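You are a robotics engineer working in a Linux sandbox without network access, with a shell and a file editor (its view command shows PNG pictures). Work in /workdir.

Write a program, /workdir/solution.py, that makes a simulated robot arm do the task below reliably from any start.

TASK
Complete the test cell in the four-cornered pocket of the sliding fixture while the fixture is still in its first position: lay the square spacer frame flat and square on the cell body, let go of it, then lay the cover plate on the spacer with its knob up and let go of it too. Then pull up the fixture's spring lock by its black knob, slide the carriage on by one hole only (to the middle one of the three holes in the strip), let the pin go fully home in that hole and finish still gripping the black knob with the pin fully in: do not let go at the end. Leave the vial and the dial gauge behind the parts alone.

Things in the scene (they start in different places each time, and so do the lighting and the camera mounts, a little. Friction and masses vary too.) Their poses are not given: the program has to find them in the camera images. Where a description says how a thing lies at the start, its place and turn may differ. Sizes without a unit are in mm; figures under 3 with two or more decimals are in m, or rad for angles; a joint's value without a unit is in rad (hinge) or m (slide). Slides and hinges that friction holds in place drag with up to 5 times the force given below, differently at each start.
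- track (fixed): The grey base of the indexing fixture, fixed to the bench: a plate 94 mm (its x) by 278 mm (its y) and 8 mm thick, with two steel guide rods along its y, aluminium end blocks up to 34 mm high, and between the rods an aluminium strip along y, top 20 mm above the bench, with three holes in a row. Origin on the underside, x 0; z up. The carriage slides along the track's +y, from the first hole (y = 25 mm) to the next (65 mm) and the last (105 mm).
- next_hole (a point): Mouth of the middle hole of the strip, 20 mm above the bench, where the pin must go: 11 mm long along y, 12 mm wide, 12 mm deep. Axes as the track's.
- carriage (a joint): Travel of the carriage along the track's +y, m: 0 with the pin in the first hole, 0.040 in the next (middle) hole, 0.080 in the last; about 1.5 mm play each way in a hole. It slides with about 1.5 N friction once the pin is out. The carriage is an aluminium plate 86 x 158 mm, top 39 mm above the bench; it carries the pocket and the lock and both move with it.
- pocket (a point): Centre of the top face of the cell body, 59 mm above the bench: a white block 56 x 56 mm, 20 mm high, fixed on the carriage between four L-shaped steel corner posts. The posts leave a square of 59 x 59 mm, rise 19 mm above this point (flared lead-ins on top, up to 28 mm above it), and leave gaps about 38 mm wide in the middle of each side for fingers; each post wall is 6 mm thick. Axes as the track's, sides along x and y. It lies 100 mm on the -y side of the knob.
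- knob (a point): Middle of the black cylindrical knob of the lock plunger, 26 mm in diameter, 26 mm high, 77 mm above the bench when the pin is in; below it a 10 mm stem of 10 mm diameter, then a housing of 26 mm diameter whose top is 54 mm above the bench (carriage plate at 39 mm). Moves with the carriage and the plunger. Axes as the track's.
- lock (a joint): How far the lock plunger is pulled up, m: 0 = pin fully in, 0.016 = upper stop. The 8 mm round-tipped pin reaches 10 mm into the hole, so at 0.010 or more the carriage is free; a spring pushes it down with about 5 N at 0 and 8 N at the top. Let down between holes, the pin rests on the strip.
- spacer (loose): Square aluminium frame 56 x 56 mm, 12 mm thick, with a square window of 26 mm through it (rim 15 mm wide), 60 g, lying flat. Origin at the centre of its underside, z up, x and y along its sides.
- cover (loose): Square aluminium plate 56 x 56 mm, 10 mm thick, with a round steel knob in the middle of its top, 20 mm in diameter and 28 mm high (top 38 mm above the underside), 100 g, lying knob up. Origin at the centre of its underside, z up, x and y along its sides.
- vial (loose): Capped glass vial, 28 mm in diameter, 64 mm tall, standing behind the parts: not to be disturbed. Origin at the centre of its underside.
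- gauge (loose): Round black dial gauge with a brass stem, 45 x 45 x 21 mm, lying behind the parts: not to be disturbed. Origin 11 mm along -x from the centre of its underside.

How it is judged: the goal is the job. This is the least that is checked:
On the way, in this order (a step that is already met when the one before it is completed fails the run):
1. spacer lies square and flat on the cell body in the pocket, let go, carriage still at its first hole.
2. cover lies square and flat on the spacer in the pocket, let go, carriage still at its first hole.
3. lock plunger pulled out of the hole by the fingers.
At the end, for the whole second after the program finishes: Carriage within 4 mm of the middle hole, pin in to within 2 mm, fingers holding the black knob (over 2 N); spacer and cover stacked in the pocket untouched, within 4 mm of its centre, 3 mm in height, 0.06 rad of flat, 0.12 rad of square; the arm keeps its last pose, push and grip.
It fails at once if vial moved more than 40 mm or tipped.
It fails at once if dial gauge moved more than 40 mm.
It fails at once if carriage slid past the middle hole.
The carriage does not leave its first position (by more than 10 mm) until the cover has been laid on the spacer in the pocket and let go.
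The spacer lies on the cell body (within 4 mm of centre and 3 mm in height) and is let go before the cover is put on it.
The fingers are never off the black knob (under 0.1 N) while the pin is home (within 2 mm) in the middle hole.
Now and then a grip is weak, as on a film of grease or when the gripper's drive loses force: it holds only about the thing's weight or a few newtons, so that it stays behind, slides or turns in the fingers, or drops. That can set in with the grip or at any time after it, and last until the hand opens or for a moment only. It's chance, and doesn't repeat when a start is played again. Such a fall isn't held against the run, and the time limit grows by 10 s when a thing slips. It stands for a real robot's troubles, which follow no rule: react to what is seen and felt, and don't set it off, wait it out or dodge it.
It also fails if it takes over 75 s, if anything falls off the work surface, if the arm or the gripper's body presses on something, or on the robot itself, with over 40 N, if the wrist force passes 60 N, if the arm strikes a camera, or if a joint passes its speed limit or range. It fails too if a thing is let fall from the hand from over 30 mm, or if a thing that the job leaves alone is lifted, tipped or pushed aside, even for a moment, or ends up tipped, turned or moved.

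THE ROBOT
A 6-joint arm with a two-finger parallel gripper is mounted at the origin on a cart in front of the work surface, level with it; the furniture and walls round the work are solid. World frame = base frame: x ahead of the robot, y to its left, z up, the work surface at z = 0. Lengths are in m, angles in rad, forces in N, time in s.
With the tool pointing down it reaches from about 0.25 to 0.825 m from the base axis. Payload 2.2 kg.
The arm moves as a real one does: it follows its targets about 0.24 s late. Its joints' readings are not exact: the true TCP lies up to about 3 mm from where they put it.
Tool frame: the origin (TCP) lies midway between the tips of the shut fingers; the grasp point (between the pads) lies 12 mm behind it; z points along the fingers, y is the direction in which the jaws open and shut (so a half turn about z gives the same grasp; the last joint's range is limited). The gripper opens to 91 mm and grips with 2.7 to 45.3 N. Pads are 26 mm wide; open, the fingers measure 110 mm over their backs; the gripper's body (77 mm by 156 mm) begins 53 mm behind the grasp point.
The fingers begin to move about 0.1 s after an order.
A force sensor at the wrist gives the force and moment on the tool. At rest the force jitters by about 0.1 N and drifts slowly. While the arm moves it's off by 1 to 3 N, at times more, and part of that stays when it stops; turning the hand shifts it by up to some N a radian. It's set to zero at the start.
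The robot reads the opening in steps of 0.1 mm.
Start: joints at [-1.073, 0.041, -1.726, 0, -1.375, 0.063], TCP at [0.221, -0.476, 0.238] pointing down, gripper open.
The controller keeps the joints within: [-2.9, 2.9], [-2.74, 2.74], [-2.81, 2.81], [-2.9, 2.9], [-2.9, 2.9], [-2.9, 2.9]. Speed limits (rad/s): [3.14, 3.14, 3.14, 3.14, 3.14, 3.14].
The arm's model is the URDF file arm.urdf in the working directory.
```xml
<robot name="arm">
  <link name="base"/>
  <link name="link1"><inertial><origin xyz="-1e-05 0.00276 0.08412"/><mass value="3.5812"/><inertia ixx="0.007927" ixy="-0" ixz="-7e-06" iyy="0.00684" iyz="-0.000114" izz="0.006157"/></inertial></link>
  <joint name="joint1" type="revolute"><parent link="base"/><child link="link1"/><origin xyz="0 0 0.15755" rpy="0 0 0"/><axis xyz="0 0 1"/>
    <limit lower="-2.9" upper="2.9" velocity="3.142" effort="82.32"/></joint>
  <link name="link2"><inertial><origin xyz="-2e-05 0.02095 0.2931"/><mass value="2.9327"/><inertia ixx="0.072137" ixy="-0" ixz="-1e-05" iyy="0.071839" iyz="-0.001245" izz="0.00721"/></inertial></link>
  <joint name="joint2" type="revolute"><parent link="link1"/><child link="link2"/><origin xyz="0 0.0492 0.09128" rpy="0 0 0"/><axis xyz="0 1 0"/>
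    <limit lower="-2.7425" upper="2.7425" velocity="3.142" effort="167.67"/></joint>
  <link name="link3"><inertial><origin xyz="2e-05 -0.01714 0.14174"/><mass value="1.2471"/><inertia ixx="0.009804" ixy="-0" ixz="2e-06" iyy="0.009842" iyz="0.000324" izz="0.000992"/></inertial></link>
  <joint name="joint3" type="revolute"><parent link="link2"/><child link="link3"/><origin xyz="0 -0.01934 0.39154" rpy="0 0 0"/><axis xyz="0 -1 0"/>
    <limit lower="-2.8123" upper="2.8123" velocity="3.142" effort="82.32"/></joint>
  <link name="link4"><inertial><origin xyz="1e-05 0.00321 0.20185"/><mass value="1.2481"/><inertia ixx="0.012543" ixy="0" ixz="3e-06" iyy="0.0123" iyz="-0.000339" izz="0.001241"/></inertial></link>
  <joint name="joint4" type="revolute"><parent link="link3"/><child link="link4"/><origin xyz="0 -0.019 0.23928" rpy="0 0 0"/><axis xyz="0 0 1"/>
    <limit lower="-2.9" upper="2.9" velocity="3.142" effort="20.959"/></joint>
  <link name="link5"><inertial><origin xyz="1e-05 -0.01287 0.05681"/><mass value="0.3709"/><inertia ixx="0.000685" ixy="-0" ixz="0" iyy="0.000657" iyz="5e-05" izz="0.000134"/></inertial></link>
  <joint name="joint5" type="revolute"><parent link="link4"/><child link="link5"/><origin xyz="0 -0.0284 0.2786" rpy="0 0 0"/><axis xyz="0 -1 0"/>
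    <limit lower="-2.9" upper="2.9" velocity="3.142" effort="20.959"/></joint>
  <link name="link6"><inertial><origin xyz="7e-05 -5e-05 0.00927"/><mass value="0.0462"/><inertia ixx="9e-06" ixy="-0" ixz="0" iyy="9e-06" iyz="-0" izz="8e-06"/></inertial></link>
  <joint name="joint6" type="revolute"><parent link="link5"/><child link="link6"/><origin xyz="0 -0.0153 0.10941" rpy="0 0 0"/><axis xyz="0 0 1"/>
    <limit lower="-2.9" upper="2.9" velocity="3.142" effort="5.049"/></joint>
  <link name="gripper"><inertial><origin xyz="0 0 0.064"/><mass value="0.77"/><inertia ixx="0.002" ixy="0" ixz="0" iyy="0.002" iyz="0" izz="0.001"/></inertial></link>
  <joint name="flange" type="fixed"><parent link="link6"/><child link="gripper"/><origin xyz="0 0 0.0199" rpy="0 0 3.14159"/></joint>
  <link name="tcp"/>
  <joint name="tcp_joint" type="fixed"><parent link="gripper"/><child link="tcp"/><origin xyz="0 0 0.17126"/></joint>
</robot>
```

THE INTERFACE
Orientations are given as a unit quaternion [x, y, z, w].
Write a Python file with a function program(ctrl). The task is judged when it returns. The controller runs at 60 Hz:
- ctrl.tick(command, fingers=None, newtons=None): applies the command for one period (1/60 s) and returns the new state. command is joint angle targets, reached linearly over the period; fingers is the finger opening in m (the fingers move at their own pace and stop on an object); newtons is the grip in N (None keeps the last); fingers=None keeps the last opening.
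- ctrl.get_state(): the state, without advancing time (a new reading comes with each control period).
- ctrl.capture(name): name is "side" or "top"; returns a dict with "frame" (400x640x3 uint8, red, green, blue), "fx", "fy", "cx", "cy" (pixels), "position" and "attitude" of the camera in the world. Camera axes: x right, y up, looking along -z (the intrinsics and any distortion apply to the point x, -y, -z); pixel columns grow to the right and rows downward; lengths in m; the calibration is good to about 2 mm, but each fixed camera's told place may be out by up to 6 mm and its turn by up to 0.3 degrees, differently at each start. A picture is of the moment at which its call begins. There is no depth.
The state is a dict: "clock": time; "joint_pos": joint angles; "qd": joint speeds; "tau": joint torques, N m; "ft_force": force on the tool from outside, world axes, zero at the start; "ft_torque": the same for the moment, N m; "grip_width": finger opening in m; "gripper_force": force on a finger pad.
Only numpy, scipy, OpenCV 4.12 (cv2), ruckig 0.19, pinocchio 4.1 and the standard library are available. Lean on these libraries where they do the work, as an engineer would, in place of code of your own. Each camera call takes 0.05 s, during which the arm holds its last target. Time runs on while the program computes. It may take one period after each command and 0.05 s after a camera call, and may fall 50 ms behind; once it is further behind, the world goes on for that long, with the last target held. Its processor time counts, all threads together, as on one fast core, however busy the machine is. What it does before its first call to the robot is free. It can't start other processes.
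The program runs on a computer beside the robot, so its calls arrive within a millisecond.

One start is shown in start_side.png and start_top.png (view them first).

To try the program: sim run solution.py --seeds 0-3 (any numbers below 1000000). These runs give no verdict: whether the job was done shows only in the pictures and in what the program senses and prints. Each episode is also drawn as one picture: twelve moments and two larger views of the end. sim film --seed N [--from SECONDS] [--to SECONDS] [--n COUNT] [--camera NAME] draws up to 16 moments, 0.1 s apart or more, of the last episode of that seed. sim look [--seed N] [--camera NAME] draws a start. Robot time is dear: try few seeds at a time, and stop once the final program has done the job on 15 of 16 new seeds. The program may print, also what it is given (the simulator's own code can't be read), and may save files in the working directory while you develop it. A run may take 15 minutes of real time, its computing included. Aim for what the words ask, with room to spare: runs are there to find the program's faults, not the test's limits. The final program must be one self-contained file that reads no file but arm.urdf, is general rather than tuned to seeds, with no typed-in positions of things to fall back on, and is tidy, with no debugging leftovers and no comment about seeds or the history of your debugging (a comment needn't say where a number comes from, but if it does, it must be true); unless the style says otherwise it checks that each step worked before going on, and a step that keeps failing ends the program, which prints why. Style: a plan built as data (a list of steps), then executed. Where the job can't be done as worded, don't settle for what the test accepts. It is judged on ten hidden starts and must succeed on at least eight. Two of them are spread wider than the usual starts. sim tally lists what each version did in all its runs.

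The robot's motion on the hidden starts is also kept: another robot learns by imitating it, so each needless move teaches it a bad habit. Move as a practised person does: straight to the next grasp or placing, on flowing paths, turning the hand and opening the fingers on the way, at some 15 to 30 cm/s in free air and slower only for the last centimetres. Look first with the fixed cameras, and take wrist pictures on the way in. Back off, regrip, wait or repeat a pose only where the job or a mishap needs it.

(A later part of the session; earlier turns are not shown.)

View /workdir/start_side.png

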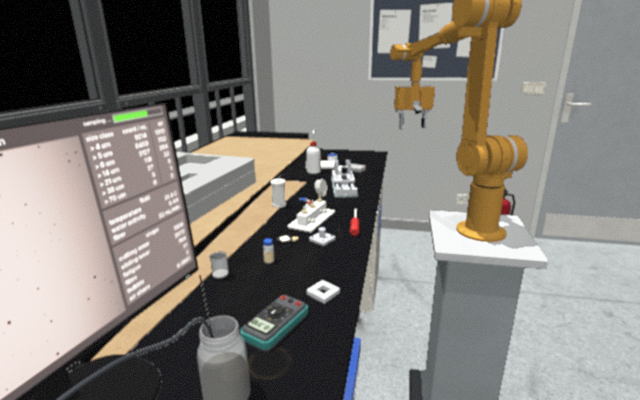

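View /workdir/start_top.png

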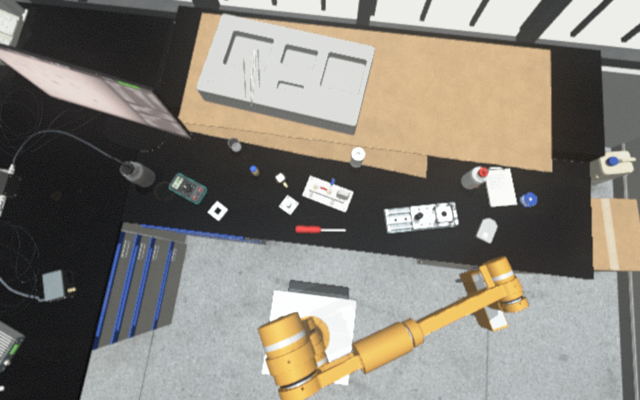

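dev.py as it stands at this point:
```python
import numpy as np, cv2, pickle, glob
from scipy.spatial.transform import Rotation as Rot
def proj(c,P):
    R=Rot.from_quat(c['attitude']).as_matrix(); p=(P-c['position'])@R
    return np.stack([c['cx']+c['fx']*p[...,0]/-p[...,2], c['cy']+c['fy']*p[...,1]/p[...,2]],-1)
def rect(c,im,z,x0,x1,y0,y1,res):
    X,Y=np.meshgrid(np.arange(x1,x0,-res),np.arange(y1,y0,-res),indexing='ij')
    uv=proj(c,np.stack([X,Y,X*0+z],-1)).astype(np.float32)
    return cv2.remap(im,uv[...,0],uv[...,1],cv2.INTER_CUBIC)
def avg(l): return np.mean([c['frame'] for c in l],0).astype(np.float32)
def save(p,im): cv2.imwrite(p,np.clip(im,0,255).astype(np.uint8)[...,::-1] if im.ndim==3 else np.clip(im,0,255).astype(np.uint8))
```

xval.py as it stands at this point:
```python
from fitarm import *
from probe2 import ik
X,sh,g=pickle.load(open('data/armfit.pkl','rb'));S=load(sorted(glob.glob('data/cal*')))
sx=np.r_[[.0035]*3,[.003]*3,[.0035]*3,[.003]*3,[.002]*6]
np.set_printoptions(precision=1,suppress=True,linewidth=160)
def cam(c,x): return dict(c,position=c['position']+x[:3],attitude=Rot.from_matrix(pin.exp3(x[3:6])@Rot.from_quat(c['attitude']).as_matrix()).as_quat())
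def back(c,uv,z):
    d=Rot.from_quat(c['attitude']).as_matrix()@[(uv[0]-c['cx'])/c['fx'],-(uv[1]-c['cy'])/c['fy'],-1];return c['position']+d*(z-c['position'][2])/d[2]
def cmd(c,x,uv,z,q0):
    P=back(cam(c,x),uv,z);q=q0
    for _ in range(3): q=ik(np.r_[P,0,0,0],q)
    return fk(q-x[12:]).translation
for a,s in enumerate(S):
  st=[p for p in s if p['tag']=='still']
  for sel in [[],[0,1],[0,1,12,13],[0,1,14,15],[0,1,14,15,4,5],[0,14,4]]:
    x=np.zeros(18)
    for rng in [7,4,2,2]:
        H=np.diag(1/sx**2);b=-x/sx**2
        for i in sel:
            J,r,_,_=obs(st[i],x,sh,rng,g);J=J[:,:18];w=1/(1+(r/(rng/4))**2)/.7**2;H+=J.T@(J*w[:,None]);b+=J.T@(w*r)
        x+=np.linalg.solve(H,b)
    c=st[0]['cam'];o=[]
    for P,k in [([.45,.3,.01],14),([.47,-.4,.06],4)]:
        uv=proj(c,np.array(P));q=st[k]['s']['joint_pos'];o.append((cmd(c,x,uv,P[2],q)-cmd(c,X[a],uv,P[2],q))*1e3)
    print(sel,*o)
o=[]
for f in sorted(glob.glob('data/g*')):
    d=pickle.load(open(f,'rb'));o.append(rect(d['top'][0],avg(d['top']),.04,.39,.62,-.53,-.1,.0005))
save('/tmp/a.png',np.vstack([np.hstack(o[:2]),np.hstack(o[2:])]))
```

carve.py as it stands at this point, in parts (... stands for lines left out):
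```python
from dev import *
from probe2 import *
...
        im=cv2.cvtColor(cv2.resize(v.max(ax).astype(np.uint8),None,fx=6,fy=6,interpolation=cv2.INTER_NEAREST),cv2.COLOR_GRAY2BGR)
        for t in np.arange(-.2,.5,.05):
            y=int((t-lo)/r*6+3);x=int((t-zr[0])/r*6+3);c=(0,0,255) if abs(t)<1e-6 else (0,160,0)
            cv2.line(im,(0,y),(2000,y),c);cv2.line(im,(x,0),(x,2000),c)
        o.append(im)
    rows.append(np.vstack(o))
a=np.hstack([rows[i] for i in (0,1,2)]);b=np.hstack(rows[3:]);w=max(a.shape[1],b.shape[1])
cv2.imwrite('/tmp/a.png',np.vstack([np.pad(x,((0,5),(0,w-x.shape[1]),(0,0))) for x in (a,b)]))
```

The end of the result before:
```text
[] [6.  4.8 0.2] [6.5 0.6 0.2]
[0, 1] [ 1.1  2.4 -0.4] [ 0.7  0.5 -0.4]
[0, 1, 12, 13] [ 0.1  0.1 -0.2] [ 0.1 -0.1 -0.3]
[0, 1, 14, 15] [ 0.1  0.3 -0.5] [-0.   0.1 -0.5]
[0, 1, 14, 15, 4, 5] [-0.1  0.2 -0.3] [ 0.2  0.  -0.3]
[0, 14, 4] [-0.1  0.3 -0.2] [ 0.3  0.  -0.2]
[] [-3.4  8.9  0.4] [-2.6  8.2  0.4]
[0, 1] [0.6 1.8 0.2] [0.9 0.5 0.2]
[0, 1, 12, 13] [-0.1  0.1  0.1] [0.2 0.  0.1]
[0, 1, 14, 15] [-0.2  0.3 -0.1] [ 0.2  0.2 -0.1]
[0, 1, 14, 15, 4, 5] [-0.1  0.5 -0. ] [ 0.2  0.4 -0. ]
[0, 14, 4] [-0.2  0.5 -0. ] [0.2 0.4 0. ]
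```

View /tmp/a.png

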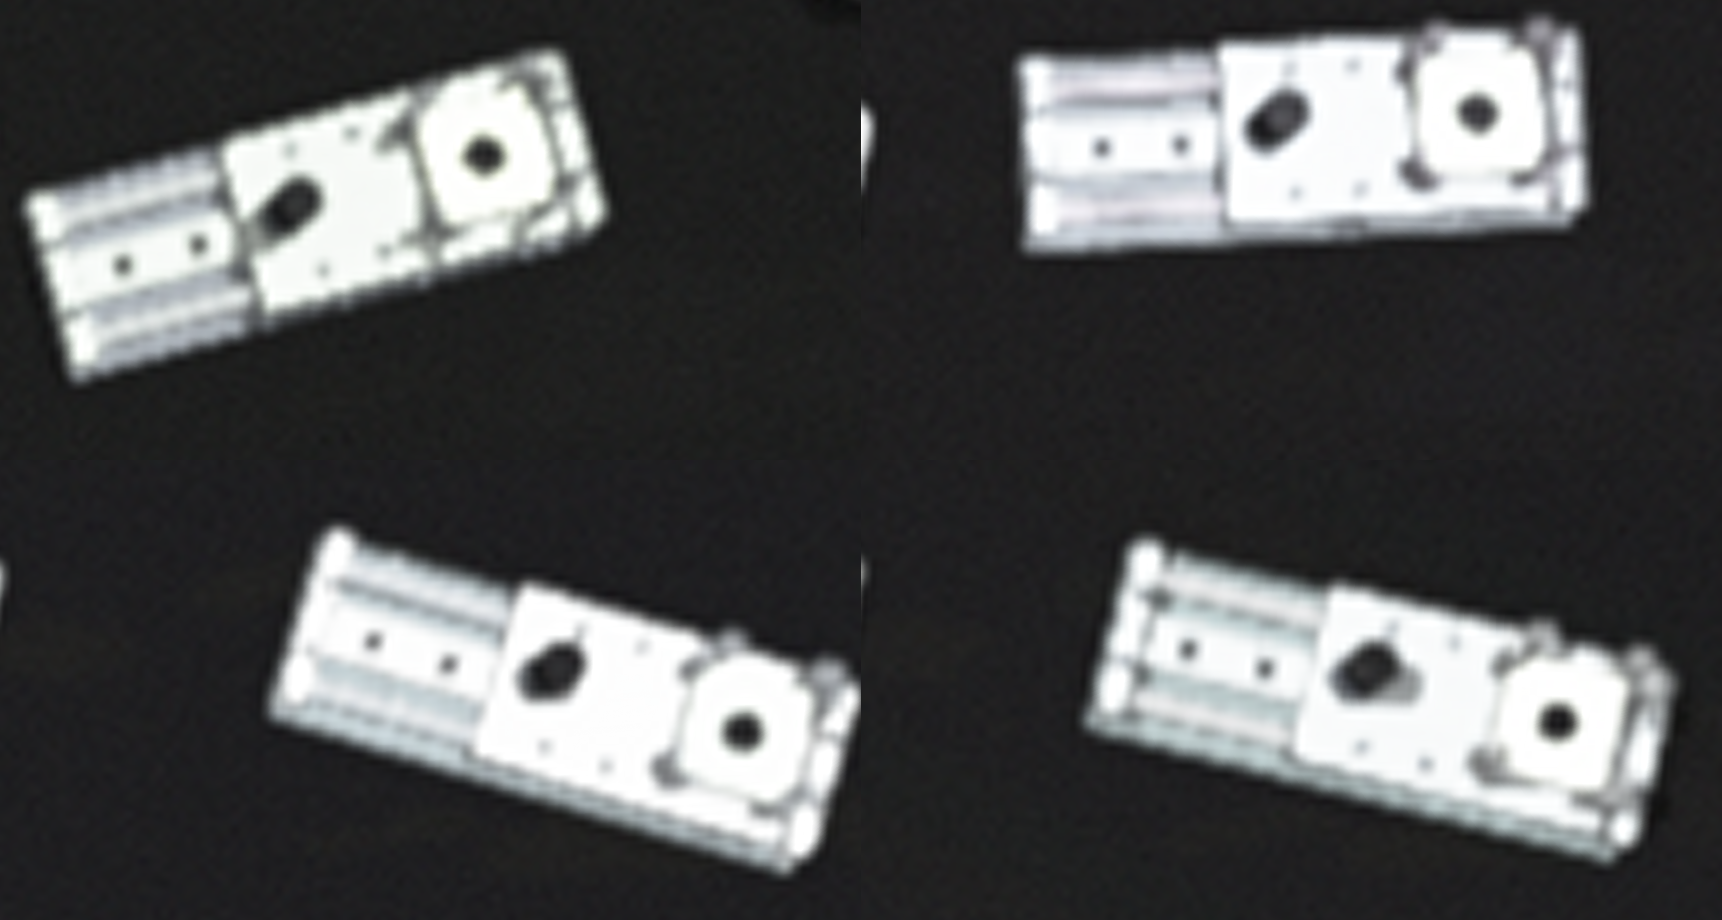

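```bash
cd /workdir; cat > part_vision.py <<'E'
"""Stack the spacer and the cover in the fixture's pocket, then index the fixture by one hole.

The told camera poses and the joint readings are too rough for the pocket's clearance, so both
are corrected from the arm's own outline, in pictures taken while the arm stands still anyway.
The job itself is the list PLAN at the end of this file. Units: m, rad, N, s.
A pose is [x, y, z, yaw], with the hand pointing down.
"""
from dataclasses import dataclass
from typing import Callable

import cv2
import numpy as np
import pinocchio as pin
from ruckig import InputParameter, OutputParameter, Ruckig, Synchronization

cv2.setNumThreads(1)

# The fixture. Heights are above the bench; distances run along the track from the pocket.
POCKET_Z = 0.059
POST_TOP_Z = 0.087
STRIP_Z = 0.020
KNOB_Z, KNOB_TOP_Z, KNOB_WIDTH = 0.077, 0.090, 0.026
KNOB_AHEAD = 0.100
HOLE_PITCH = 0.040
PART_SIDE = 0.056


@dataclass(frozen=True)
class Part:
    name: str
    thickness: float
    height: float       # with its knob, if it has one
    has_window: bool
    width: float        # between the pads
    opening: float      # of the fingers on the way in
    tip_z: float        # of the fingertips above the part's underside when it is gripped
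    seat_z: float       # of its underside when it lies in the pocket


SPACER = Part("spacer", 0.012, 0.012, True, PART_SIDE, 0.074, 0.003, POCKET_Z)
COVER = Part("cover", 0.010, 0.038, False, 0.020, 0.042, 0.015, POCKET_Z + SPACER.thickness)


class Mishap(Exception):
    """A step did not work, but can be tried again."""


class Abort(Exception):
    """The job cannot go on."""


def turned(yaw, xy):
    """Plane vector(s) xy turned by yaw."""
    c, s = np.cos(yaw), np.sin(yaw)
    return np.asarray(xy) @ np.array([[c, s], [-s, c]])


def wrapped(angle, period):
    return (angle + period / 2) % period - period / 2


# ---------------------------------------------------------------------------- kinematics

MODEL = pin.buildModelFromUrdf("arm.urdf")
DATA = MODEL.createData()
TCP = MODEL.getFrameId("tcp")


def tool_frame(q):
    pin.framesForwardKinematics(MODEL, DATA, q)
    return DATA.oMf[TCP]


def tool_pose(q):
    """Pose of the fingertips. The yaw is that of the tool's x axis, across the jaws' travel."""
    return np.append(tool_frame(q).translation, q[0] - q[5])


def joints_for(pose, q, rounds=2):
    """Joint angles that put the fingertips at pose, by Newton steps from q."""
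    goal = pin.rpy.rpyToMatrix(np.pi, 0.0, pose[3])
    for _ in range(rounds):
        frame = tool_frame(q)
        error = np.append(pose[:3] - frame.translation, pin.log3(goal @ frame.rotation.T))
        jacobian = pin.computeFrameJacobian(MODEL, DATA, q, TCP, pin.LOCAL_WORLD_ALIGNED)
        q = q + np.linalg.solve(jacobian, error)
    return q


# ---------------------------------------------------------------------------- pictures

LINEAR_LIGHT = (255 * (np.arange(256) / 255) ** 2.2).astype(np.float32)
CAMERAS = ("top", "side")


class Picture:
    """One camera frame, seen through that camera's corrected pose."""

    def __init__(self, name, shot, q, calibration):
        self.q = q
        self.calibration = calibration
        self.slot = 6 * CAMERAS.index(name)
        self.frame = shot["frame"]
        light = cv2.LUT(self.frame, LINEAR_LIGHT)
        self.light = cv2.cvtColor(light, cv2.COLOR_RGB2GRAY)
        self.orange = light[..., 0] - light[..., 2]
        self.focal = np.array([shot["fx"], -shot["fy"]])
        self.middle = np.array([shot["cx"], shot["cy"]])
        self.told_position = np.asarray(shot["position"], float)
        self.told_rotation = pin.Quaternion(np.asarray(shot["attitude"], float)).matrix()

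    def camera(self):
        error = self.calibration.errors[self.slot:self.slot + 6]
        return self.told_position + error[:3], pin.exp3(error[3:]) @ self.told_rotation

    def pixels(self, points):
        position, rotation = self.camera()
        local = (points - position) @ rotation
        return self.middle + self.focal * local[..., :2] / -local[..., 2:]

    def on_plane(self, pixels, z):
        """World x, y of what is seen at these pixels, if it lies at height z."""
        position, rotation = self.camera()
        rays = (pixels - self.middle) / self.focal @ rotation[:, :2].T - rotation[:, 2]
        return position[:2] + rays[..., :2] * (z - position[2]) / rays[..., 2:]

    def gradient(self, points, normals):
        """Pixels moved along the image normals per metre that the points move in the world."""
        position, rotation = self.camera()
        local = (points - position) @ rotation
        depth = -local[:, 2:]
        across = normals * self.focal / depth
        return np.column_stack([across, (across * local[:, :2] / depth).sum(1)]) @ rotation.T


def sample(image, pixels):
    return cv2.remap(image, pixels.astype(np.float32), None, cv2.INTER_LINEAR)


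def outline(picture, corners, spacing):
    """Points along a convex solid's outline, their outward image normals, and its half-planes."""
    pixels = picture.pixels(corners)
    start = cv2.convexHull(pixels.astype(np.float32), returnPoints=False)[:, 0]
    end = np.roll(start, -1)
    sides = pixels[end] - pixels[start]
    lengths = np.linalg.norm(sides, axis=1) + 1e-9
    normals = sides[:, ::-1] * [1, -1] / lengths[:, None]
    run = np.append(0, np.cumsum(lengths))
    along = np.arange(spacing / 4, run[-1], spacing)
    side = np.searchsorted(run, along) - 1
    share = ((along - run[side]) / lengths[side])[:, None]
    points = corners[start[side]] * (1 - share) + corners[end[side]] * share
    return points, normals[side], (normals, (normals * pixels[start]).sum(1))


def edge_offsets(image, pixels, normals, reach):
    """Pixels along each normal to the steepest drop in image, and whether that is a clean edge."""
    step, half = 0.25, 8
    along = np.arange(-reach - half * step, reach + (half + 0.5) * step, step)
    profiles = sample(image, pixels[:, None] + along[:, None] * normals[:, None])
    drops = profiles[:, half // 2:-3 * half // 2] - profiles[:, 3 * half // 2:-half // 2]
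    first = drops.argmax(1)
    edge = np.take_along_axis(profiles, first[:, None] + np.arange(2 * half + 1), 1)
    high, low = edge[:, 0], edge[:, -1]
    filled = (edge[:, 1:-1] - low[:, None]).sum(1) / np.maximum(high - low, 1)
    offsets = along[first] + step * (filled + 0.5)
    clean = ((high > 30) & (low < 0.4 * high) & (np.abs(offsets) < reach)
             & (edge.max(1) < 1.25 * high) & (edge.min(1) > low - 0.15 * high))
    return offsets, clean


def edge_weights(offsets, reach):
    """Cauchy weights over the variance of an edge point (0.7 pixels squared)."""
    return 1 / (1 + (4 * offsets / reach) ** 2) / 0.7 ** 2


# ---------------------------------------------------------------------------- calibration

def drum(axis, centre, radius, start, end):
    """Corners of a cylinder along a link's y or z axis; sizes in mm."""
    angles = np.linspace(0, 2 * np.pi, 32, endpoint=False)
    ring = np.tile(centre + radius * np.column_stack([np.cos(angles), np.sin(angles)]), (2, 1))
    return np.insert(ring, "xyz".index(axis), np.repeat([start, end], 32), axis=1) / 1000


def beam(*ends):
    """Corners of a beam along a link's z axis; each end is (z, half of x, least y, most y) in mm."""
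    return np.array([[x, y, z] for z, half, *ys in ends for x in (-half, half) for y in ys]) / 1000


# The arm's orange solids as (joint, corners), fitted to pictures of the arm.
ARM_SOLIDS = [
    (0, drum("z", (0, 0), 74.7, -0.8, 9.4)),
    (0, drum("z", (0, 0), 47.8, 12.0, 157.1)),
    (1, drum("z", (0, 0), 42.8, 0.0, 51.2)),
    (1, drum("y", (0, 91.3), 53.1, -81.0, 42.3)),
    (2, drum("y", (0, 0), 53.7, 6.8, 35.4)),
    (2, beam((30, 35.5, 7.3, 36.4), (360, 32.7, 7.6, 36.3))),
    (2, drum("y", (0, 391.5), 43.1, -15.1, 95.7)),
    (3, drum("y", (0, 0), 43.2, -30.9, -9.1)),
    (3, beam((30, 28.0, -31.3, -8.0), (125, 21.8, -32.1, -7.4))),
    (3, drum("z", (0, -19.0), 31.0, 126.6, 238.1)),
    (4, drum("z", (0, 0), 27.6, 0.0, 27.2)),
    (4, beam((30, 15.2, -13.6, 14.4), (260, 20.6, -13.7, 14.3))),
    (4, drum("y", (0, 240.4), 5.8, 14.0, 64.4)),
    (4, drum("y", (0, 278.6), 27.5, 19.6, 63.9)),
    (4, drum("y", (0, 278.6), 31.2, -18.4, 13.2)),
    (5, drum("y", (0, 0), 27.8, -24.5, -7.2)),
    (5, drum("z", (0, -15.3), 20.6, 32.0, 108.1)),
    (6, beam((20, 21.8, -77.7, 77.7), (107.8, 21.8, -77.7, 77.7))),
]
HAND_LID_Z = 0.027      # the hand's top is not orange: no outline is taken this near joint 6
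EDGE_BIAS = -0.17       # pixels by which a measured outline lies outside these solids


class Calibration:
    """Running estimate of each camera's shift and turn and of the six joint offsets."""

    def __init__(self):
        spread = np.array(([0.0035] * 3 + [0.003] * 3) * len(CAMERAS) + [0.002] * 6)
        self.errors = np.zeros(len(spread))
        self.information = np.diag(spread ** -2.0)

    @property
    def joint_offsets(self):
        return self.errors[-6:]

    def update(self, pictures, reaches):
        """Take in new pictures, searching for the arm's outline within each reach in turn."""
        before = self.errors.copy()
        for reach in reaches:
            rows, offsets = map(np.concatenate, zip(*(self._compare(p, reach) for p in pictures)))
            weighted = rows.T * edge_weights(offsets, reach)
            information = self.information + weighted @ rows
            pull = weighted @ offsets - self.information @ (self.errors - before)
            self.errors = self.errors + np.linalg.solve(information, pull)
        self.information = information
        if len(offsets) < 100 or np.median(np.abs(offsets)) > 0.6:
            raise Abort("the arm's outline in the pictures does not fit its model")

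    def _compare(self, picture, reach):
        """Offsets of the seen outline from the expected one, and their rates with each error."""
        twists = pin.computeJointJacobians(MODEL, DATA, picture.q + self.joint_offsets)
        points, normals, owners, hulls = [], [], [], []
        for index, (joint, corners) in enumerate(ARM_SOLIDS):
            frame = DATA.oMi[joint]
            on_edge, outward, hull = outline(picture, corners @ frame.rotation.T + frame.translation, 2)
            if joint == 6:
                below_lid = (on_edge - frame.translation) @ frame.rotation[:, 2] > HAND_LID_Z
                on_edge, outward = on_edge[below_lid], outward[below_lid]
            points.append(on_edge)
            normals.append(outward)
            owners.append(np.full(len(on_edge), index))
            hulls.append(hull)
        points, normals, owners = map(np.concatenate, (points, normals, owners))
        pixels = picture.pixels(points)
        free = ((pixels > 8) & (pixels < np.array(picture.light.shape[::-1]) - 8)).all(1)
        outside = (pixels + 2 * normals).T
        for index, (planes, distances) in enumerate(hulls):
            free &= (owners == index) | ((planes @ outside - distances[:, None]).max(0) > 1.5)
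        offsets, clean = edge_offsets(picture.orange, pixels[free], normals[free], reach)
        points, normals, owners = (a[free][clean] for a in (points, normals, owners))

        gradient = picture.gradient(points, normals)
        rows = np.zeros((len(points), len(self.errors)))
        rows[:, picture.slot:picture.slot + 6] = -np.hstack(
            [gradient, np.cross(points - picture.camera()[0], gradient)])
        moved_by = np.array([joint for joint, _ in ARM_SOLIDS])[owners, None] > np.arange(6)
        rows[:, -6:] = np.hstack([gradient, np.cross(points, gradient)]) @ twists * moved_by
        return rows, offsets[clean] - EDGE_BIAS


# ---------------------------------------------------------------------------- finding things

class BenchMap:
    """The top picture laid out flat over the arm's reach: 0 on bare bench, 1 on anything else."""

    CELL = 0.003

    def __init__(self, picture):
        axes = np.arange(0.25, 0.83, self.CELL), np.arange(-0.75, 0.75, self.CELL)
        self.xy = np.stack(np.meshgrid(*axes, indexing="ij"), -1)
        heights = np.full(self.xy.shape[:2], COVER.thickness)
        colour = sample(picture.frame, picture.pixels(np.dstack([self.xy, heights])))
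        value = np.maximum.reduce(cv2.split(colour)).astype(np.float32)
        self.filled = np.clip((value - np.percentile(value[::4, ::4], 20) - 30) / 50, 0, 1)

    def squares(self):
        """Free-lying squares of a part's size as (x, y, yaw, has_window), best first."""
        ticks = np.arange(-16, 17) * self.CELL
        grid = np.stack(np.meshgrid(ticks, ticks, indexing="ij"), -1)
        yaws = np.radians(np.arange(-45, 45, 10))
        scores = []
        for yaw in yaws:
            out = np.abs(turned(-yaw, grid)).max(-1)
            rim, around = (out > 0.015) & (out < 0.028), (out > 0.033) & (out < 0.040)
            scores.append(cv2.filter2D(self.filled, -1, rim / rim.sum() - around / around.sum()))
        best = np.max(scores, 0)
        peaks = np.argwhere((best > 0.7) & (best == cv2.dilate(best, np.ones((15, 15)))))
        return [(*self.xy[i, j], yaws[np.argmax([s[i, j] for s in scores])], self.filled[i, j] < 0.5)
                for i, j in sorted(peaks, key=lambda peak: -best[tuple(peak)])]

    def crowding(self, xy, yaw, opening):
        """How much stands close to the fingers, and under the hand, at a grasp of the part at xy."""
        things = self.xy[self.filled > 0.5] - xy
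        things = things[(np.abs(things) < 0.13).all(1)]
        local = np.abs(turned(-yaw, things))
        local = local[local.max(1) > PART_SIDE / 2 + 0.007]
        cost = 0.0
        for half_size, weight in (((0.013, opening / 2 + 0.010), 1.0), ((0.039, 0.078), 0.01)):
            gaps = np.linalg.norm(np.maximum(local - half_size, 0), axis=1)
            cost += weight * np.clip(1 - gaps / 0.020, 0, 1).sum()
        return cost


def fit_square(pictures, guess, z):
    """Fit a part's top face at height z. The first picture gives x and y; all give the yaw.

    Returns x, y, yaw and the share of the outline that was found in the first picture.
    """
    corners = PART_SIDE / 2 * np.array([[1, 1], [1, -1], [-1, -1], [-1, 1]])
    yaw = guess[2]
    views = np.tile([guess[0], guess[1], 0.0], (len(pictures), 1))      # x, y and edge bias
    for reach in (3, 2, 1.5, 1.5):
        information = np.diag([1.0] + [1e4, 1e4, 1.0] * len(pictures))
        pull = np.zeros(len(information))
        shares = []
        for index, (picture, view) in enumerate(zip(pictures, views)):
            face = np.column_stack([view[:2] + turned(yaw, corners), np.full(4, z)])
            points, normals, _ = outline(picture, face, 0.7)
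            arms = points[:, :2] - view[:2]
            offsets, clean = edge_offsets(picture.light, picture.pixels(points), normals, reach)
            offsets -= view[2]
            straight = np.abs(turned(-yaw, arms)).min(1) < 0.42 * PART_SIDE
            gradient = picture.gradient(points, normals)[:, :2]
            rows = np.zeros((len(points), len(information)))
            rows[:, 0] = arms[:, 0] * gradient[:, 1] - arms[:, 1] * gradient[:, 0]
            rows[:, 1 + 3 * index:4 + 3 * index] = np.column_stack([gradient, np.ones(len(points))])
            weighted = rows.T * (edge_weights(offsets, 2 * reach) * (clean & straight))
            information += weighted @ rows
            pull += weighted @ offsets
            shares.append(np.mean((clean & (np.abs(offsets) < 0.8))[straight]))
        change = np.linalg.solve(information, pull)
        yaw += change[0]
        views += change[1:].reshape(-1, 3)
    return np.append(views[0, :2], yaw), shares[0]


def find_part(pictures, bench, part):
    """x, y and yaw of the part lying flat on the bench, or None."""
    for *guess, has_window in bench.squares():
        if has_window == part.has_window:
            place, share = fit_square(pictures, guess, part.thickness)
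            if share > 0.6:
                return place
    return None


def find_fixture_marks(picture):
    """Pixels of the dark spot on the cell body and of the two open holes, or None.

    They are told from other dark spots by lying in a row with the black knob, at its spacing.
    """
    disc = cv2.getStructuringElement(cv2.MORPH_ELLIPSE, (11, 11))
    ground = cv2.morphologyEx(picture.light, cv2.MORPH_CLOSE, disc)
    darkness = (1 - picture.light / np.maximum(ground, 1)) * (ground > 60)
    _, _, stats, spots = cv2.connectedComponentsWithStats((darkness > 0.7).astype(np.uint8), connectivity=4)
    spots = spots[(stats[:, cv2.CC_STAT_AREA] > 8) & (stats[:, cv2.CC_STAT_AREA] < 60)]
    blurred = cv2.GaussianBlur(darkness, (0, 0), 0.7)

    # Each mark is (distance from the pocket, height, radius of a ring on the bright face round it).
    marks = np.array([(0, POCKET_Z, 0.019), (KNOB_AHEAD, KNOB_Z - 0.010, 0.028),
                      (KNOB_AHEAD + HOLE_PITCH, STRIP_Z, 0.010), (KNOB_AHEAD + 2 * HOLE_PITCH, STRIP_Z, 0.010)])
    headings = np.radians(np.arange(0, 360, 1.0))
    ways = np.column_stack([np.cos(headings), np.sin(headings)])
    around = np.vstack([[0, 0], ways[::45]])
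    layout = ways[:, None, None] * marks[:, 0, None, None] + marks[:, 2, None, None] * around
    heights = np.broadcast_to(marks[:, 1, None, None], (*layout.shape[:3], 1))
    best_score, best = 0.15, None
    for pocket in picture.on_plane(spots, POCKET_Z):
        if not 0.25 < np.linalg.norm(pocket) < 0.825:
            continue
        pixels = picture.pixels(np.concatenate([pocket + layout, heights], -1))
        dark = sample(blurred, pixels.reshape(len(ways), -1, 2)).reshape(layout.shape[:3])
        scores = (dark[..., 0] - dark[..., 1:].mean(-1)).min(1)
        if scores.max() > best_score:
            best_score, best = scores.max(), pixels[scores.argmax(), :, 0]
    if best is None:
        return None
    return np.array([dark_centre(picture.light, best[i], radius) for i, radius in ((0, 4.8), (2, 2.4), (3, 2.4))])


def dark_centre(light, pixel, radius):
    """Centre of the dark spot near this pixel."""
    ticks = np.arange(-radius, radius + 0.01, 0.2)
    grid = np.stack(np.meshgrid(ticks, ticks), -1)
    inside = np.linalg.norm(grid, axis=-1) <= radius
    for _ in range(5):
        values = sample(light, pixel + grid)[inside]
        weights = np.maximum(0.85 * np.percentile(values, 85) - values, 0)
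        pixel = pixel + weights @ grid[inside] / weights.sum()
    return pixel


def fixture_pose(picture, marks):
    """x, y of the pocket and the yaw of the track's x axis."""
    pocket = picture.on_plane(marks[0], POCKET_Z)
    along = picture.on_plane(marks[1:], STRIP_Z).mean(0) - pocket
    return np.append(pocket, np.arctan2(-along[0], along[1]))
E
cat > tv.py <<'E'
import time,pickle,glob,sys
from part_vision import *
import dev
np.set_printoptions(precision=2,suppress=True,linewidth=160)
q0=np.array([-1.0734,.04163,-1.72705,.00013,-1.3746,.0626])
for f in sorted(glob.glob('data/g*')):
    d=pickle.load(open(f,'rb'));t=[time.process_time()]
    c=Calibration();P=[Picture(n,d[n][0],q0,c) for n in CAMERAS];t.append(time.process_time())
    c.update(P,(7,4,2,2));t.append(time.process_time())
    b=BenchMap(P[0]);sq=b.squares();t.append(time.process_time())
    m=find_fixture_marks(P[0]);t.append(time.process_time())
    print(f,np.diff(t)*1e3,'\n',c.errors*1e3)
    for s in sq:
        z=.012 if s[3] else .01
        print('  ',s[3],[(fit_square(p,s,z)[0]*[1e3,1e3,57.3],round(fit_square(p,s,z)[1],2)) for p in (P,P[:1],P[1:])])
    fx=fixture_pose(P[0],m);print('  fx',fx*[1e3,1e3,57.3],turned(-fx[2],P[0].on_plane(m[1:],.02)-fx[:2]).ravel()*1e3)
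E
OMP_NUM_THREADS=1 python3 tv.py
```

```text
data/g000_961.pkl [ 5.01 26.98 55.95 20.61] 
 [ 1.27 -2.3   1.69 -3.32 -1.99 -0.81 -0.63 -0.23 -0.11  0.37 -2.29  0.56  0.11  0.2   1.05  1.01  0.2  -0.1 ]
   False [(array([492.53, 271.47, -46.62]), np.float64(1.0)), (array([492.54, 271.47, -46.35]), np.float64(1.0)), (array([492.27, 272.66, -47.5 ]), np.float64(0.87))]
   True [(array([386.63, 370.5 ,  11.73]), np.float64(1.0)), (array([386.64, 370.5 ,  11.76]), np.float64(1.0)), (array([387.08, 370.19,  11.7 ]), np.float64(0.96))]
  fx [ 542.7  -344.86   15.41] [ -0.08 140.61   0.08 180.37]
data/g001_966.pkl [ 4.93 25.28 51.56 15.38] 
 [-1.49  1.77 -3.5   2.31 -0.37 -1.1   2.45  0.84 -3.03  3.15  0.14 -0.06  1.28 -0.1   0.84  0.74  0.18 -0.02]
   False [(array([502.1 , 240.03,  -8.07]), np.float64(1.0)), (array([502.08, 240.03,  -7.48]), np.float64(1.0)), (array([504.32, 248.69,  -8.99]), np.float64(0.8))]
   True [(array([391.6 , 381.86, -38.77]), np.float64(1.0)), (array([391.6 , 381.87, -38.9 ]), np.float64(1.0)), (array([395.19, 390.2 , -38.66]), np.float64(1.0))]
  fx [ 557.06 -396.88    2.93] [ -0.25 138.96   0.25 178.97]
data/g002_964.pkl [ 2.78 30.53 50.58 13.15] 
 [-4.28 -1.56 -3.25  1.07  0.15  2.88  2.16  1.58  3.21 -2.62 -4.   -2.56  0.72  0.9  -0.06  1.04  0.44 -0.02]
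   True [(array([521.61, 413.33,  -5.88]), np.float64(1.0)), (array([521.61, 413.33,  -5.68]), np.float64(1.0)), (array([522.69, 418.13,  -6.1 ]), np.float64(0.74))]
   False [(array([493.58, 161.52, -44.07]), np.float64(1.0)), (array([493.58, 161.51, -44.15]), np.float64(1.0)), (array([494.43, 168.88, -43.84]), np.float64(0.88))]
  fx [ 477.36 -462.69  -16.5 ] [ -0.2  140.93   0.2  180.75]
data/g003_965.pkl [ 2.92 24.22 43.53 12.67] 
 [-2.77  0.03 -1.98 -0.4   1.01 -0.12 -1.63 -0.21  3.84 -3.64  1.87 -3.04  0.8  -0.27  1.25  1.31  0.92 -0.03]
   False [(array([511.38, 177.79, -21.86]), np.float64(0.98)), (array([511.38, 177.79, -21.83]), np.float64(0.98)), (array([513.05, 185.91, -21.62]), np.float64(0.84))]
   True [(array([552.76, 410.59,   2.76]), np.float64(1.0)), (array([552.76, 410.59,   3.  ]), np.float64(1.0)), (array([552.67, 410.14,   2.57]), np.float64(0.68))]
  fx [ 481.31 -442.    -13.89] [ -0.01 139.91   0.01 179.98]
```

```bash
cd /workdir; cat > t.py <<'E'
import pickle,glob
from part_vision import *
import dev
X,sh,g=pickle.load(open('data/armfit.pkl','rb'))
pics=pickle.load(open('data/cal_27259.pkl','rb'));c=Calibration();c.errors=X[1]
P=[Picture(p['name'],p['cam'],p['s']['joint_pos'],c) for p in pics[:2]]
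o=[]
for p,(u,v) in zip(P,[(320,150),(280,140)]):
    im=cv2.resize(p.frame[v:v+110,u:u+110],None,fx=8,fy=8,interpolation=cv2.INTER_CUBIC)
    for z in np.arange(0,.161,.02):
        a=tuple(((p.pixels(np.array([.532,-.06,z]))-[u,v]+.5)*8).astype(int));cv2.circle(im,a,3,(0,255,0),-1);cv2.putText(im,'%d'%round(z*1e3),a,0,.5,(255,0,0))
    o.append(im)
dev.save('/tmp/a.png',np.hstack(o))
E
python3 t.py
```

View /tmp/a.png

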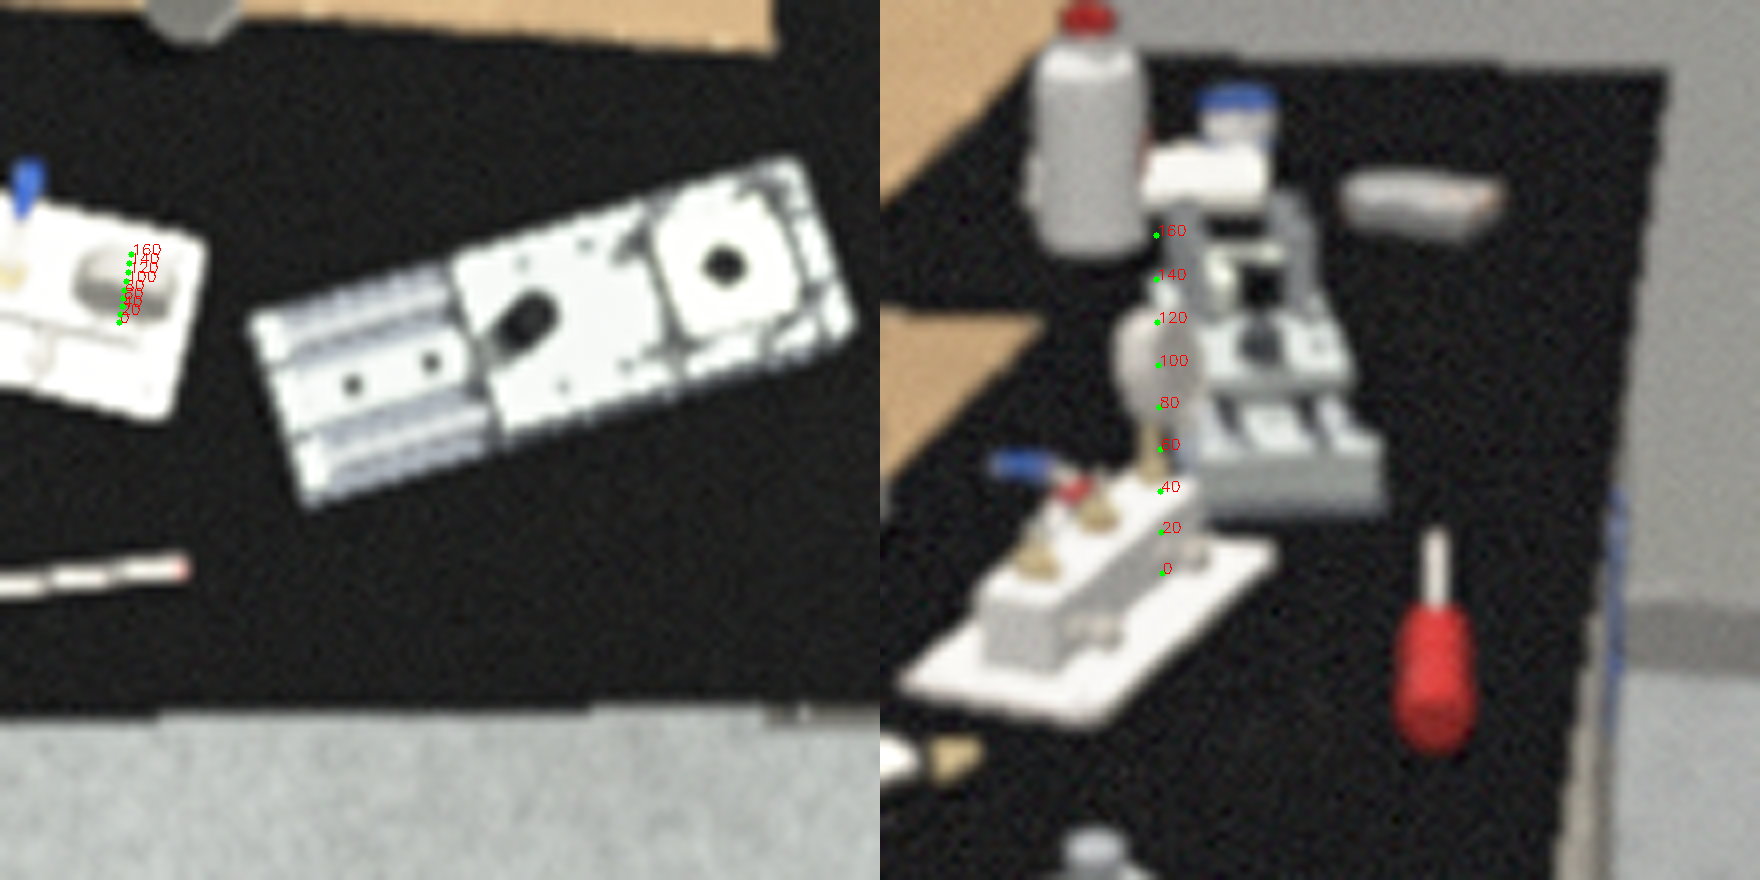

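```bash
cd /workdir; cat > part_motion.py <<'E'


# ---------------------------------------------------------------------------- moving

PERIOD = 1 / 60
TRAVEL_SPEED, CLIMB_SPEED, TURN_SPEED = 0.28, 0.20, 1.5
NEAR_SPEED, CREEP_SPEED = 0.05, 0.006
TRAVEL_Z = 0.150        # of the lowest point of the hand or its load, over the things on the bench
PART_GRIP, KNOB_GRIP = 30.0, 40.0
WRIST_RANGE = 2.7


class Glide:
    """Jerk-limited motion of some coordinates towards a target that may change on the way."""

    def __init__(self, start, acceleration):
        count = len(start)
        self.generator = Ruckig(count, PERIOD)
        self.input, self.output = InputParameter(count), OutputParameter(count)
        self.input.synchronization = Synchronization.Phase
        self.input.max_velocity = [1.0] * count
        self.input.max_acceleration = list(acceleration)
        self.input.max_jerk = [8 * a for a in acceleration]
        self.halt(start)

    @property
    def position(self):
        return np.array(self.input.current_position)

    @property
    def remaining(self):
        return np.array(self.input.target_position) - self.position

    def aim(self, target, speeds):
        self.input.target_position = list(target)
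        self.input.max_velocity = list(speeds)

    def halt(self, position):
        self.input.current_position = self.input.target_position = list(position)
        self.input.current_velocity = self.input.current_acceleration = [0.0] * len(position)

    def step(self):
        self.generator.update(self.input, self.output)
        self.output.pass_to_input(self.input)


class Arm:
    """The hand's level and vertical motions, run side by side so that they blend.

    Its poses are those of the joint readings; Job.for_arm converts from the world.
    """

    def __init__(self, ctrl):
        self.ctrl = ctrl
        self.state = ctrl.get_state()
        self.command = np.array(self.state["joint_pos"])
        self.pose = tool_pose(self.command)
        self.level = Glide(self.pose[[0, 1, 3]], (0.8, 0.8, 5.0))
        self.vertical = Glide(self.pose[2:3], (0.9,))
        self.opening, self.grip = self.state["grip_width"], PART_GRIP
        self.forces = deque([np.zeros(3)], maxlen=12)
        self.torques = deque([np.zeros(3)], maxlen=12)
        self.zero_force, self.zero_torque = np.zeros(3), np.zeros(3)
        self.held = None    # (name, width) of what must stay between the fingers

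    @property
    def target(self):
        return np.insert(self.level.position, 2, self.vertical.position)

    @property
    def force(self):
        return np.mean(list(self.forces)[-3:], 0) - self.zero_force

    @property
    def torque(self):
        return np.mean(list(self.torques)[-3:], 0) - self.zero_torque

    def tare(self):
        self.zero_force, self.zero_torque = np.mean(self.forces, 0), np.mean(self.torques, 0)

    def aim_level(self, pose, speed):
        way = np.abs(pose[:2] - self.level.position[:2]) + 1e-6
        speeds = speed * np.maximum(way / np.linalg.norm(way), 0.3)
        self.level.aim(pose[[0, 1, 3]], (*speeds, TURN_SPEED))

    def aim_height(self, z, speed):
        self.vertical.aim([z], [speed])

    def halt(self):
        """Stay where the hand really is, dropping the lead of the targets."""
        self.level.halt(self.pose[[0, 1, 3]])
        self.vertical.halt(self.pose[2:3])

    def off_level(self, pose):
        """How far the fingers still are from standing over pose."""
        return np.linalg.norm(self.pose[:2] - pose[:2]) + 0.04 * abs(self.pose[3] - pose[3])

    def tick(self):
        self.level.step()
        self.vertical.step()
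        self.command = joints_for(self.target, self.command)
        self.state = self.ctrl.tick(self.command, self.opening, self.grip)
        self.pose = tool_pose(self.state["joint_pos"])
        self.forces.append(self.state["ft_force"])
        self.torques.append(self.state["ft_torque"])
        if self.held and self.state["grip_width"] < self.held[1] - 0.006:
            name, self.held = self.held[0], None
            raise Mishap(f"the {name} slipped out of the fingers")

    def until(self, done, limit=6.0):
        """Run until done() or for limit seconds; tells which."""
        end = self.state["clock"] + limit
        while not done():
            if self.state["clock"] >= end:
                return False
            self.tick()
        return True

    def wait(self, seconds):
        self.until(lambda: False, seconds)

    def travel(self, goal, clear_z, cruise_z, hover_z, opening=None):
        """Arc to hover_z over goal: off sideways once above clear_z, across at cruise_z.

        Returns as soon as the hand is lined up, so that a descent can follow without a stop.
        """
        self.aim_height(cruise_z, CLIMB_SPEED)
        self.until(lambda: self.target[2] >= clear_z)
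        self.aim_level(goal, TRAVEL_SPEED)
        self.until(lambda: np.linalg.norm(self.level.remaining[:2]) < 0.080)
        if opening is not None:
            self.opening = opening
        self.aim_height(hover_z, CLIMB_SPEED)
        if not self.until(lambda: self.off_level(goal) < 0.002 and self.target[2] < hover_z + 0.010):
            raise Mishap("the hand did not get to its place")

    def close_on(self, name, width, grip, meanwhile=lambda: None):
        self.opening, self.grip = 0.0, grip
        self.until(lambda: self.state["grip_width"] < width + 0.006, 1.0)
        meanwhile()
        self.tick()
        self.until(lambda: self.state["gripper_force"] > 0.7 * grip, 0.5)
        if abs(self.state["grip_width"] - width) > 0.003:
            raise Mishap(f"the fingers did not close on the {name}")
        self.held = name, width

    def let_go(self, opening):
        self.held = None
        self.opening = opening
        if not self.until(lambda: self.state["grip_width"] > opening - 0.006, 1.5):
            raise Abort("the fingers do not open")


# ---------------------------------------------------------------------------- the job

class Job:
    """What is known of the scene, and the actions that the plan is made of."""

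    def __init__(self, ctrl):
        self.ctrl = ctrl
        self.arm = Arm(ctrl)
        self.calibration = Calibration()
        self.pictures = self.bench = None       # the latest look at the loose parts
        self.fixture_view = None                # a picture of the fixture and its marks there
        self.places = {}                        # part -> x, y, yaw on the bench
        self.in_hand = None                     # the held part's pose relative to the fingertips
        self.knob = None                        # the hand's pose on the knob, pin in the first hole

    def take_pictures(self, reaches=(3, 2)):
        pictures = []
        for name in CAMERAS:
            q = np.array(self.ctrl.get_state()["joint_pos"])
            pictures.append(Picture(name, self.ctrl.capture(name), q, self.calibration))
        self.calibration.update(pictures, reaches)
        return pictures

    def for_arm(self, pose):
        """The pose that the joint readings show when the fingertips truly are at pose."""
        q = joints_for(pose, self.arm.command, rounds=6)
        return tool_pose(q - self.calibration.joint_offsets)

    def true_pose(self):
        return tool_pose(self.arm.state["joint_pos"] + self.calibration.joint_offsets)

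    def fixture(self):
        return fixture_pose(*self.fixture_view)

    def hand_yaw(self, xy, yaw, period, cost=lambda yaw: 0.0):
        """The handiest of the yaws that equal yaw up to period."""
        now = self.arm.target[3]
        yaws = now + wrapped(yaw - now, period) + period * np.arange(-2, 3)
        yaws = yaws[np.abs(yaws - np.arctan2(xy[1], xy[0])) < WRIST_RANGE]
        return min(yaws, key=lambda option: abs(option - now) + cost(option))

    def survey(self):
        self.pictures = self.take_pictures(reaches=(8, 4, 2, 2))
        marks = find_fixture_marks(self.pictures[0])
        if marks is None:
            raise Mishap("the fixture is not to be seen")
        self.fixture_view = self.pictures[0], marks
        self.bench = BenchMap(self.pictures[0])
        for part in (SPACER, COVER):
            self.places[part] = find_part(self.pictures, self.bench, part)
            if self.places[part] is None:
                raise Mishap(f"the {part.name} is not to be seen")

    def pick(self, part):
        arm = self.arm
        place, _ = fit_square(self.pictures, self.places[part], part.thickness)
        yaw = self.hand_yaw(place, place[2], np.pi / 2,
                            lambda yaw: self.bench.crowding(place[:2], yaw, part.opening))
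        goal = self.for_arm(np.array([*place[:2], part.tip_z, yaw]))
        arm.travel(goal, POST_TOP_Z + 0.010, TRAVEL_Z, part.height + 0.015, part.opening)
        self.reach_down(goal, part.name)
        arm.close_on(part.name, part.width, PART_GRIP, self.take_pictures)

        # The jaws centre the part, and square it if they hold its sides.
        place, _ = fit_square(self.pictures, place, part.thickness)
        hand = self.true_pose()
        along_pads = turned(-hand[3], place[:2] - hand[:2])[0]
        twist = 0.0 if part.width == PART_SIDE else wrapped(place[2] - hand[3], np.pi / 2)
        self.in_hand = np.array([along_pads, 0.0, -hand[2], twist])

    def reach_down(self, goal, name):
        arm = self.arm
        arm.tare()
        arm.aim_height(goal[2], NEAR_SPEED)
        arm.until(lambda: arm.pose[2] < goal[2] + 0.001 or arm.force[2] > 8, 3.0)
        if arm.pose[2] > goal[2] + 0.003:
            arm.halt()
            raise Mishap(f"the fingers came down on something beside the {name}")

    def seat(self, part):
        arm = self.arm
        pocket = self.fixture()
        yaw = self.hand_yaw(pocket, pocket[2] - self.in_hand[3], np.pi / 2)
        lift = -self.in_hand[2]
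        goal = self.for_arm(np.array([*pocket[:2] - turned(yaw, self.in_hand[:2]), part.seat_z + lift, yaw]))
        arm.travel(goal, 0.045 + lift, TRAVEL_Z + lift, POST_TOP_Z + 0.012 + lift)
        arm.tare()
        arm.aim_height(goal[2] + 0.002, NEAR_SPEED)
        arm.until(lambda: arm.vertical.remaining[0] > -0.0003 or arm.force[2] > 6)
        arm.aim_height(goal[2] - 0.005, CREEP_SPEED)
        arm.until(lambda: arm.force[2] > 4, 2.0)
        arm.halt()
        print("seat", part.name, (arm.pose - goal) * 1e3, self.in_hand * 1e3, arm.force, arm.torque)
        arm.let_go(part.width + 0.014)

    def grip_knob(self):
        arm = self.arm
        pocket = self.fixture()
        xy = pocket[:2] + turned(pocket[2], (0, KNOB_AHEAD))
        self.knob = self.for_arm(np.array([*xy, KNOB_Z - 0.015, self.hand_yaw(xy, pocket[2], np.pi)]))
        over_cover = COVER.seat_z + COVER.height
        arm.travel(self.knob, over_cover + 0.002, over_cover + 0.020, over_cover + 0.020, KNOB_WIDTH + 0.018)
        self.reach_down(self.knob, "black knob")
        arm.wait(0.1)
        arm.tare()
        arm.close_on("black knob", KNOB_WIDTH, KNOB_GRIP)

    def index(self):
        arm = self.arm
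        arm.aim_height(self.knob[2] + 0.013, 0.04)
        arm.until(lambda: arm.pose[2] > self.knob[2] + 0.012, 2.0)
        print("up", arm.force)
        goal = self.knob + [*turned(self.fixture()[2], (0, HOLE_PITCH)), 0, 0]
        arm.aim_level(goal, 0.05)
        arm.until(lambda: arm.off_level(goal) < 0.0007, 3.0)
        print("over", arm.force)
        arm.aim_height(self.knob[2], 0.03)
        arm.wait(1.5)
        print("home", arm.force, (arm.pose - goal) * 1e3)


def program(ctrl):
    job = Job(ctrl)
    job.survey()
    for part in (SPACER, COVER):
        job.pick(part)
        job.seat(part)
    job.grip_knob()
    job.index()
E
sed -i 's/^from dataclasses/from collections import deque\nfrom dataclasses/' part_vision.py
cat > wrap.py <<'E'


import pickle as _pk
_program = program
np.set_printoptions(precision=2, suppress=True, linewidth=160)
class _Rec:
    def __init__(s, c): s.c = c; s.log = []; s.pics = []
    def tick(s, q, f=None, n=None):
        st = s.c.tick(q, f, n); s.log.append((np.array(q), f, n, st)); return st
    def get_state(s): return s.c.get_state()
    def capture(s, n):
        st = s.c.get_state(); r = s.c.capture(n); s.pics.append(dict(name=n, s=st, cam=r, tag='still')); return r
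def program(ctrl):
    r = _Rec(ctrl)
    try: _program(r)
    finally:
        tag = int(abs(r.pics[0]['cam']['position'][0]) * 1e6); print('log', tag)
        _pk.dump((r.log, r.pics), open('data/run_%d.pkl' % tag, 'wb'))
E
cat > mk.sh <<'E'
cat part_vision.py part_motion.py > solution.py; cat solution.py $1 wrap.py > devrun.py
E
cat > plot.py <<'E'
import sys,pickle,numpy as np,cv2
from part_vision import tool_pose
def load(tag):
    log,pics=pickle.load(open(f'data/run_{tag}.pkl','rb'))
    t=np.array([l[3]['clock'] for l in log]);C=np.array([tool_pose(l[0]) for l in log]);A=np.array([tool_pose(l[3]['joint_pos']) for l in log])
    g=lambda k:np.array([l[3][k] for l in log])
    return t,C,A,g('ft_force'),g('ft_torque'),g('grip_width'),g('gripper_force')
if __name__=='__main__':
    t,C,A,F,T,W,G=load(sys.argv[1]);a,b=(float(sys.argv[2]),float(sys.argv[3])) if len(sys.argv)>2 else (0,99)
    m=(t>=a)&(t<=b)
    if len(sys.argv)>4:
        np.set_printoptions(precision=1,suppress=True,linewidth=200,sign=' ')
        for i in np.where(m)[0][::int(sys.argv[4])]: print('%.2f'%t[i],C[i]*1e3,A[i]*1e3,F[i],T[i]*100,'%.1f %.1f'%(W[i]*1e3,G[i]))
        sys.exit()
    V=np.linalg.norm(np.gradient(A[:,:3],t,axis=0),axis=1)
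    rows=[('z cmd/act',np.c_[C[:,2],A[:,2]]*1e3),('xy,yaw',np.c_[A[:,:2]*1e3,A[:,3]*300]),('speed',V[:,None]*1e3),('F',F),('T',T),('grip w,f',np.c_[W*1e3,G])]
    im=np.full((200*len(rows),1700,3),255,np.uint8);tt=t[m];X=lambda v:(60+(v-tt[0])/(tt[-1]-tt[0])*1630)
    for k,(n,Y) in enumerate(rows):
        Y=Y[m];lo,hi=Y.min(),Y.max()+1e-6;f=lambda y:200*k+190-(y-lo)/(hi-lo)*175
        for s in np.arange(np.ceil(tt[0]),tt[-1]): cv2.line(im,(int(X(s)),200*k),(int(X(s)),200*k+200),(225,225,225));cv2.putText(im,'%d'%s,(int(X(s)),200*k+199),0,.35,0)
        for y in np.linspace(lo,hi,5): cv2.putText(im,'%.3g'%y,(0,int(f(y))),0,.4,0);cv2.line(im,(60,int(f(y))),(1700,int(f(y))),(225,225,225))
        for y,c in zip(Y.T,[(0,0,255),(0,150,0),(255,0,0)]): cv2.polylines(im,[np.c_[X(tt),f(y)].astype(np.int32)],False,c)
        cv2.putText(im,n,(70,200*k+15),0,.5,0)
    cv2.imwrite('/tmp/p.png',im)
E
sh mk.sh; sim run devrun.py --seeds 0-2
```

```text
seed 0: stopped at 12.00 s: the program stopped with an error, or used up its computing time (12.0 s, 0.08 s of it while the program computed)
  peaks (forces smoothed over 0.04 s; joint_speed as a share of its limit): {'wrist_N': 0.6, 'joint_speed': 0.48}
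  printed:
    Traceback (most recent call last):
      File "/workdir/devrun.py", line 707, in program
        try: _program(r)
             ~~~~~~~~^^^
      File "/workdir/devrun.py", line 689, in program
        job.pick(part)
        ~~~~~~~~^^^^^^
      File "/workdir/devrun.py", line 623, in pick
        arm.travel(goal, POST_TOP_Z + 0.010, TRAVEL_Z, part.height + 0.015, part.opening)
        ~~~~~~~~~~^^^^^^^^^^^^^^^^^^^^^^^^^^^^^^^^^^^^^^^^^^^^^^^^^^^^^^^^^^^^^^^^^^^^^^^
      File "/workdir/devrun.py", line 545, in travel
        raise Mishap("the hand did not get to its place")
    program.Mishap: the hand did not get to its place
    log 272818
seed 1: stopped at 5.02 s: the program stopped with an error, or used up its computing time (5.02 s, 0.08 s of it while the program computed)
  peaks (forces smoothed over 0.04 s; joint_speed as a share of its limit): {'wrist_N': 0.82, 'joint_speed': 0.35}
  printed:
    Traceback (most recent call last):
      File "/workdir/devrun.py", line 707, in program
        try: _program(r)
             ~~~~~~~~^^^
      File "/workdir/devrun.py", line 689, in program
        job.pick(part)
        ~~~~~~~~^^^^^^
      File "/workdir/devrun.py", line 625, in pick
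        arm.close_on(part.name, part.width, PART_GRIP, self.take_pictures)
        ~~~~~~~~~~~~^^^^^^^^^^^^^^^^^^^^^^^^^^^^^^^^^^^^^^^^^^^^^^^^^^^^^^
      File "/workdir/devrun.py", line 554, in close_on
        raise Mishap(f"the fingers did not close on the {name}")
    program.Mishap: the fingers did not close on the spacer
    log 272594
seed 2: stopped at 12.01 s: the program stopped with an error, or used up its computing time (12.01 s, 0.07 s of it while the program computed)
  peaks (forces smoothed over 0.04 s; joint_speed as a share of its limit): {'wrist_N': 0.6, 'joint_speed': 0.49}
  printed:
    Traceback (most recent call last):
      File "/workdir/devrun.py", line 707, in program
        try: _program(r)
             ~~~~~~~~^^^
      File "/workdir/devrun.py", line 689, in program
        job.pick(part)
        ~~~~~~~~^^^^^^
      File "/workdir/devrun.py", line 623, in pick
        arm.travel(goal, POST_TOP_Z + 0.010, TRAVEL_Z, part.height + 0.015, part.opening)
        ~~~~~~~~~~^^^^^^^^^^^^^^^^^^^^^^^^^^^^^^^^^^^^^^^^^^^^^^^^^^^^^^^^^^^^^^^^^^^^^^^
      File "/workdir/devrun.py", line 545, in travel
        raise Mishap("the hand did not get to its place")
    program.Mishap: the hand did not get to its place
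    log 258866
seed 0 drawn, picture: /workdir/pics/film_10_0.png
seed 1 drawn, picture: /workdir/pics/film_10_1.png
seed 2 drawn, picture: /workdir/pics/film_10_2.png
3 run
```

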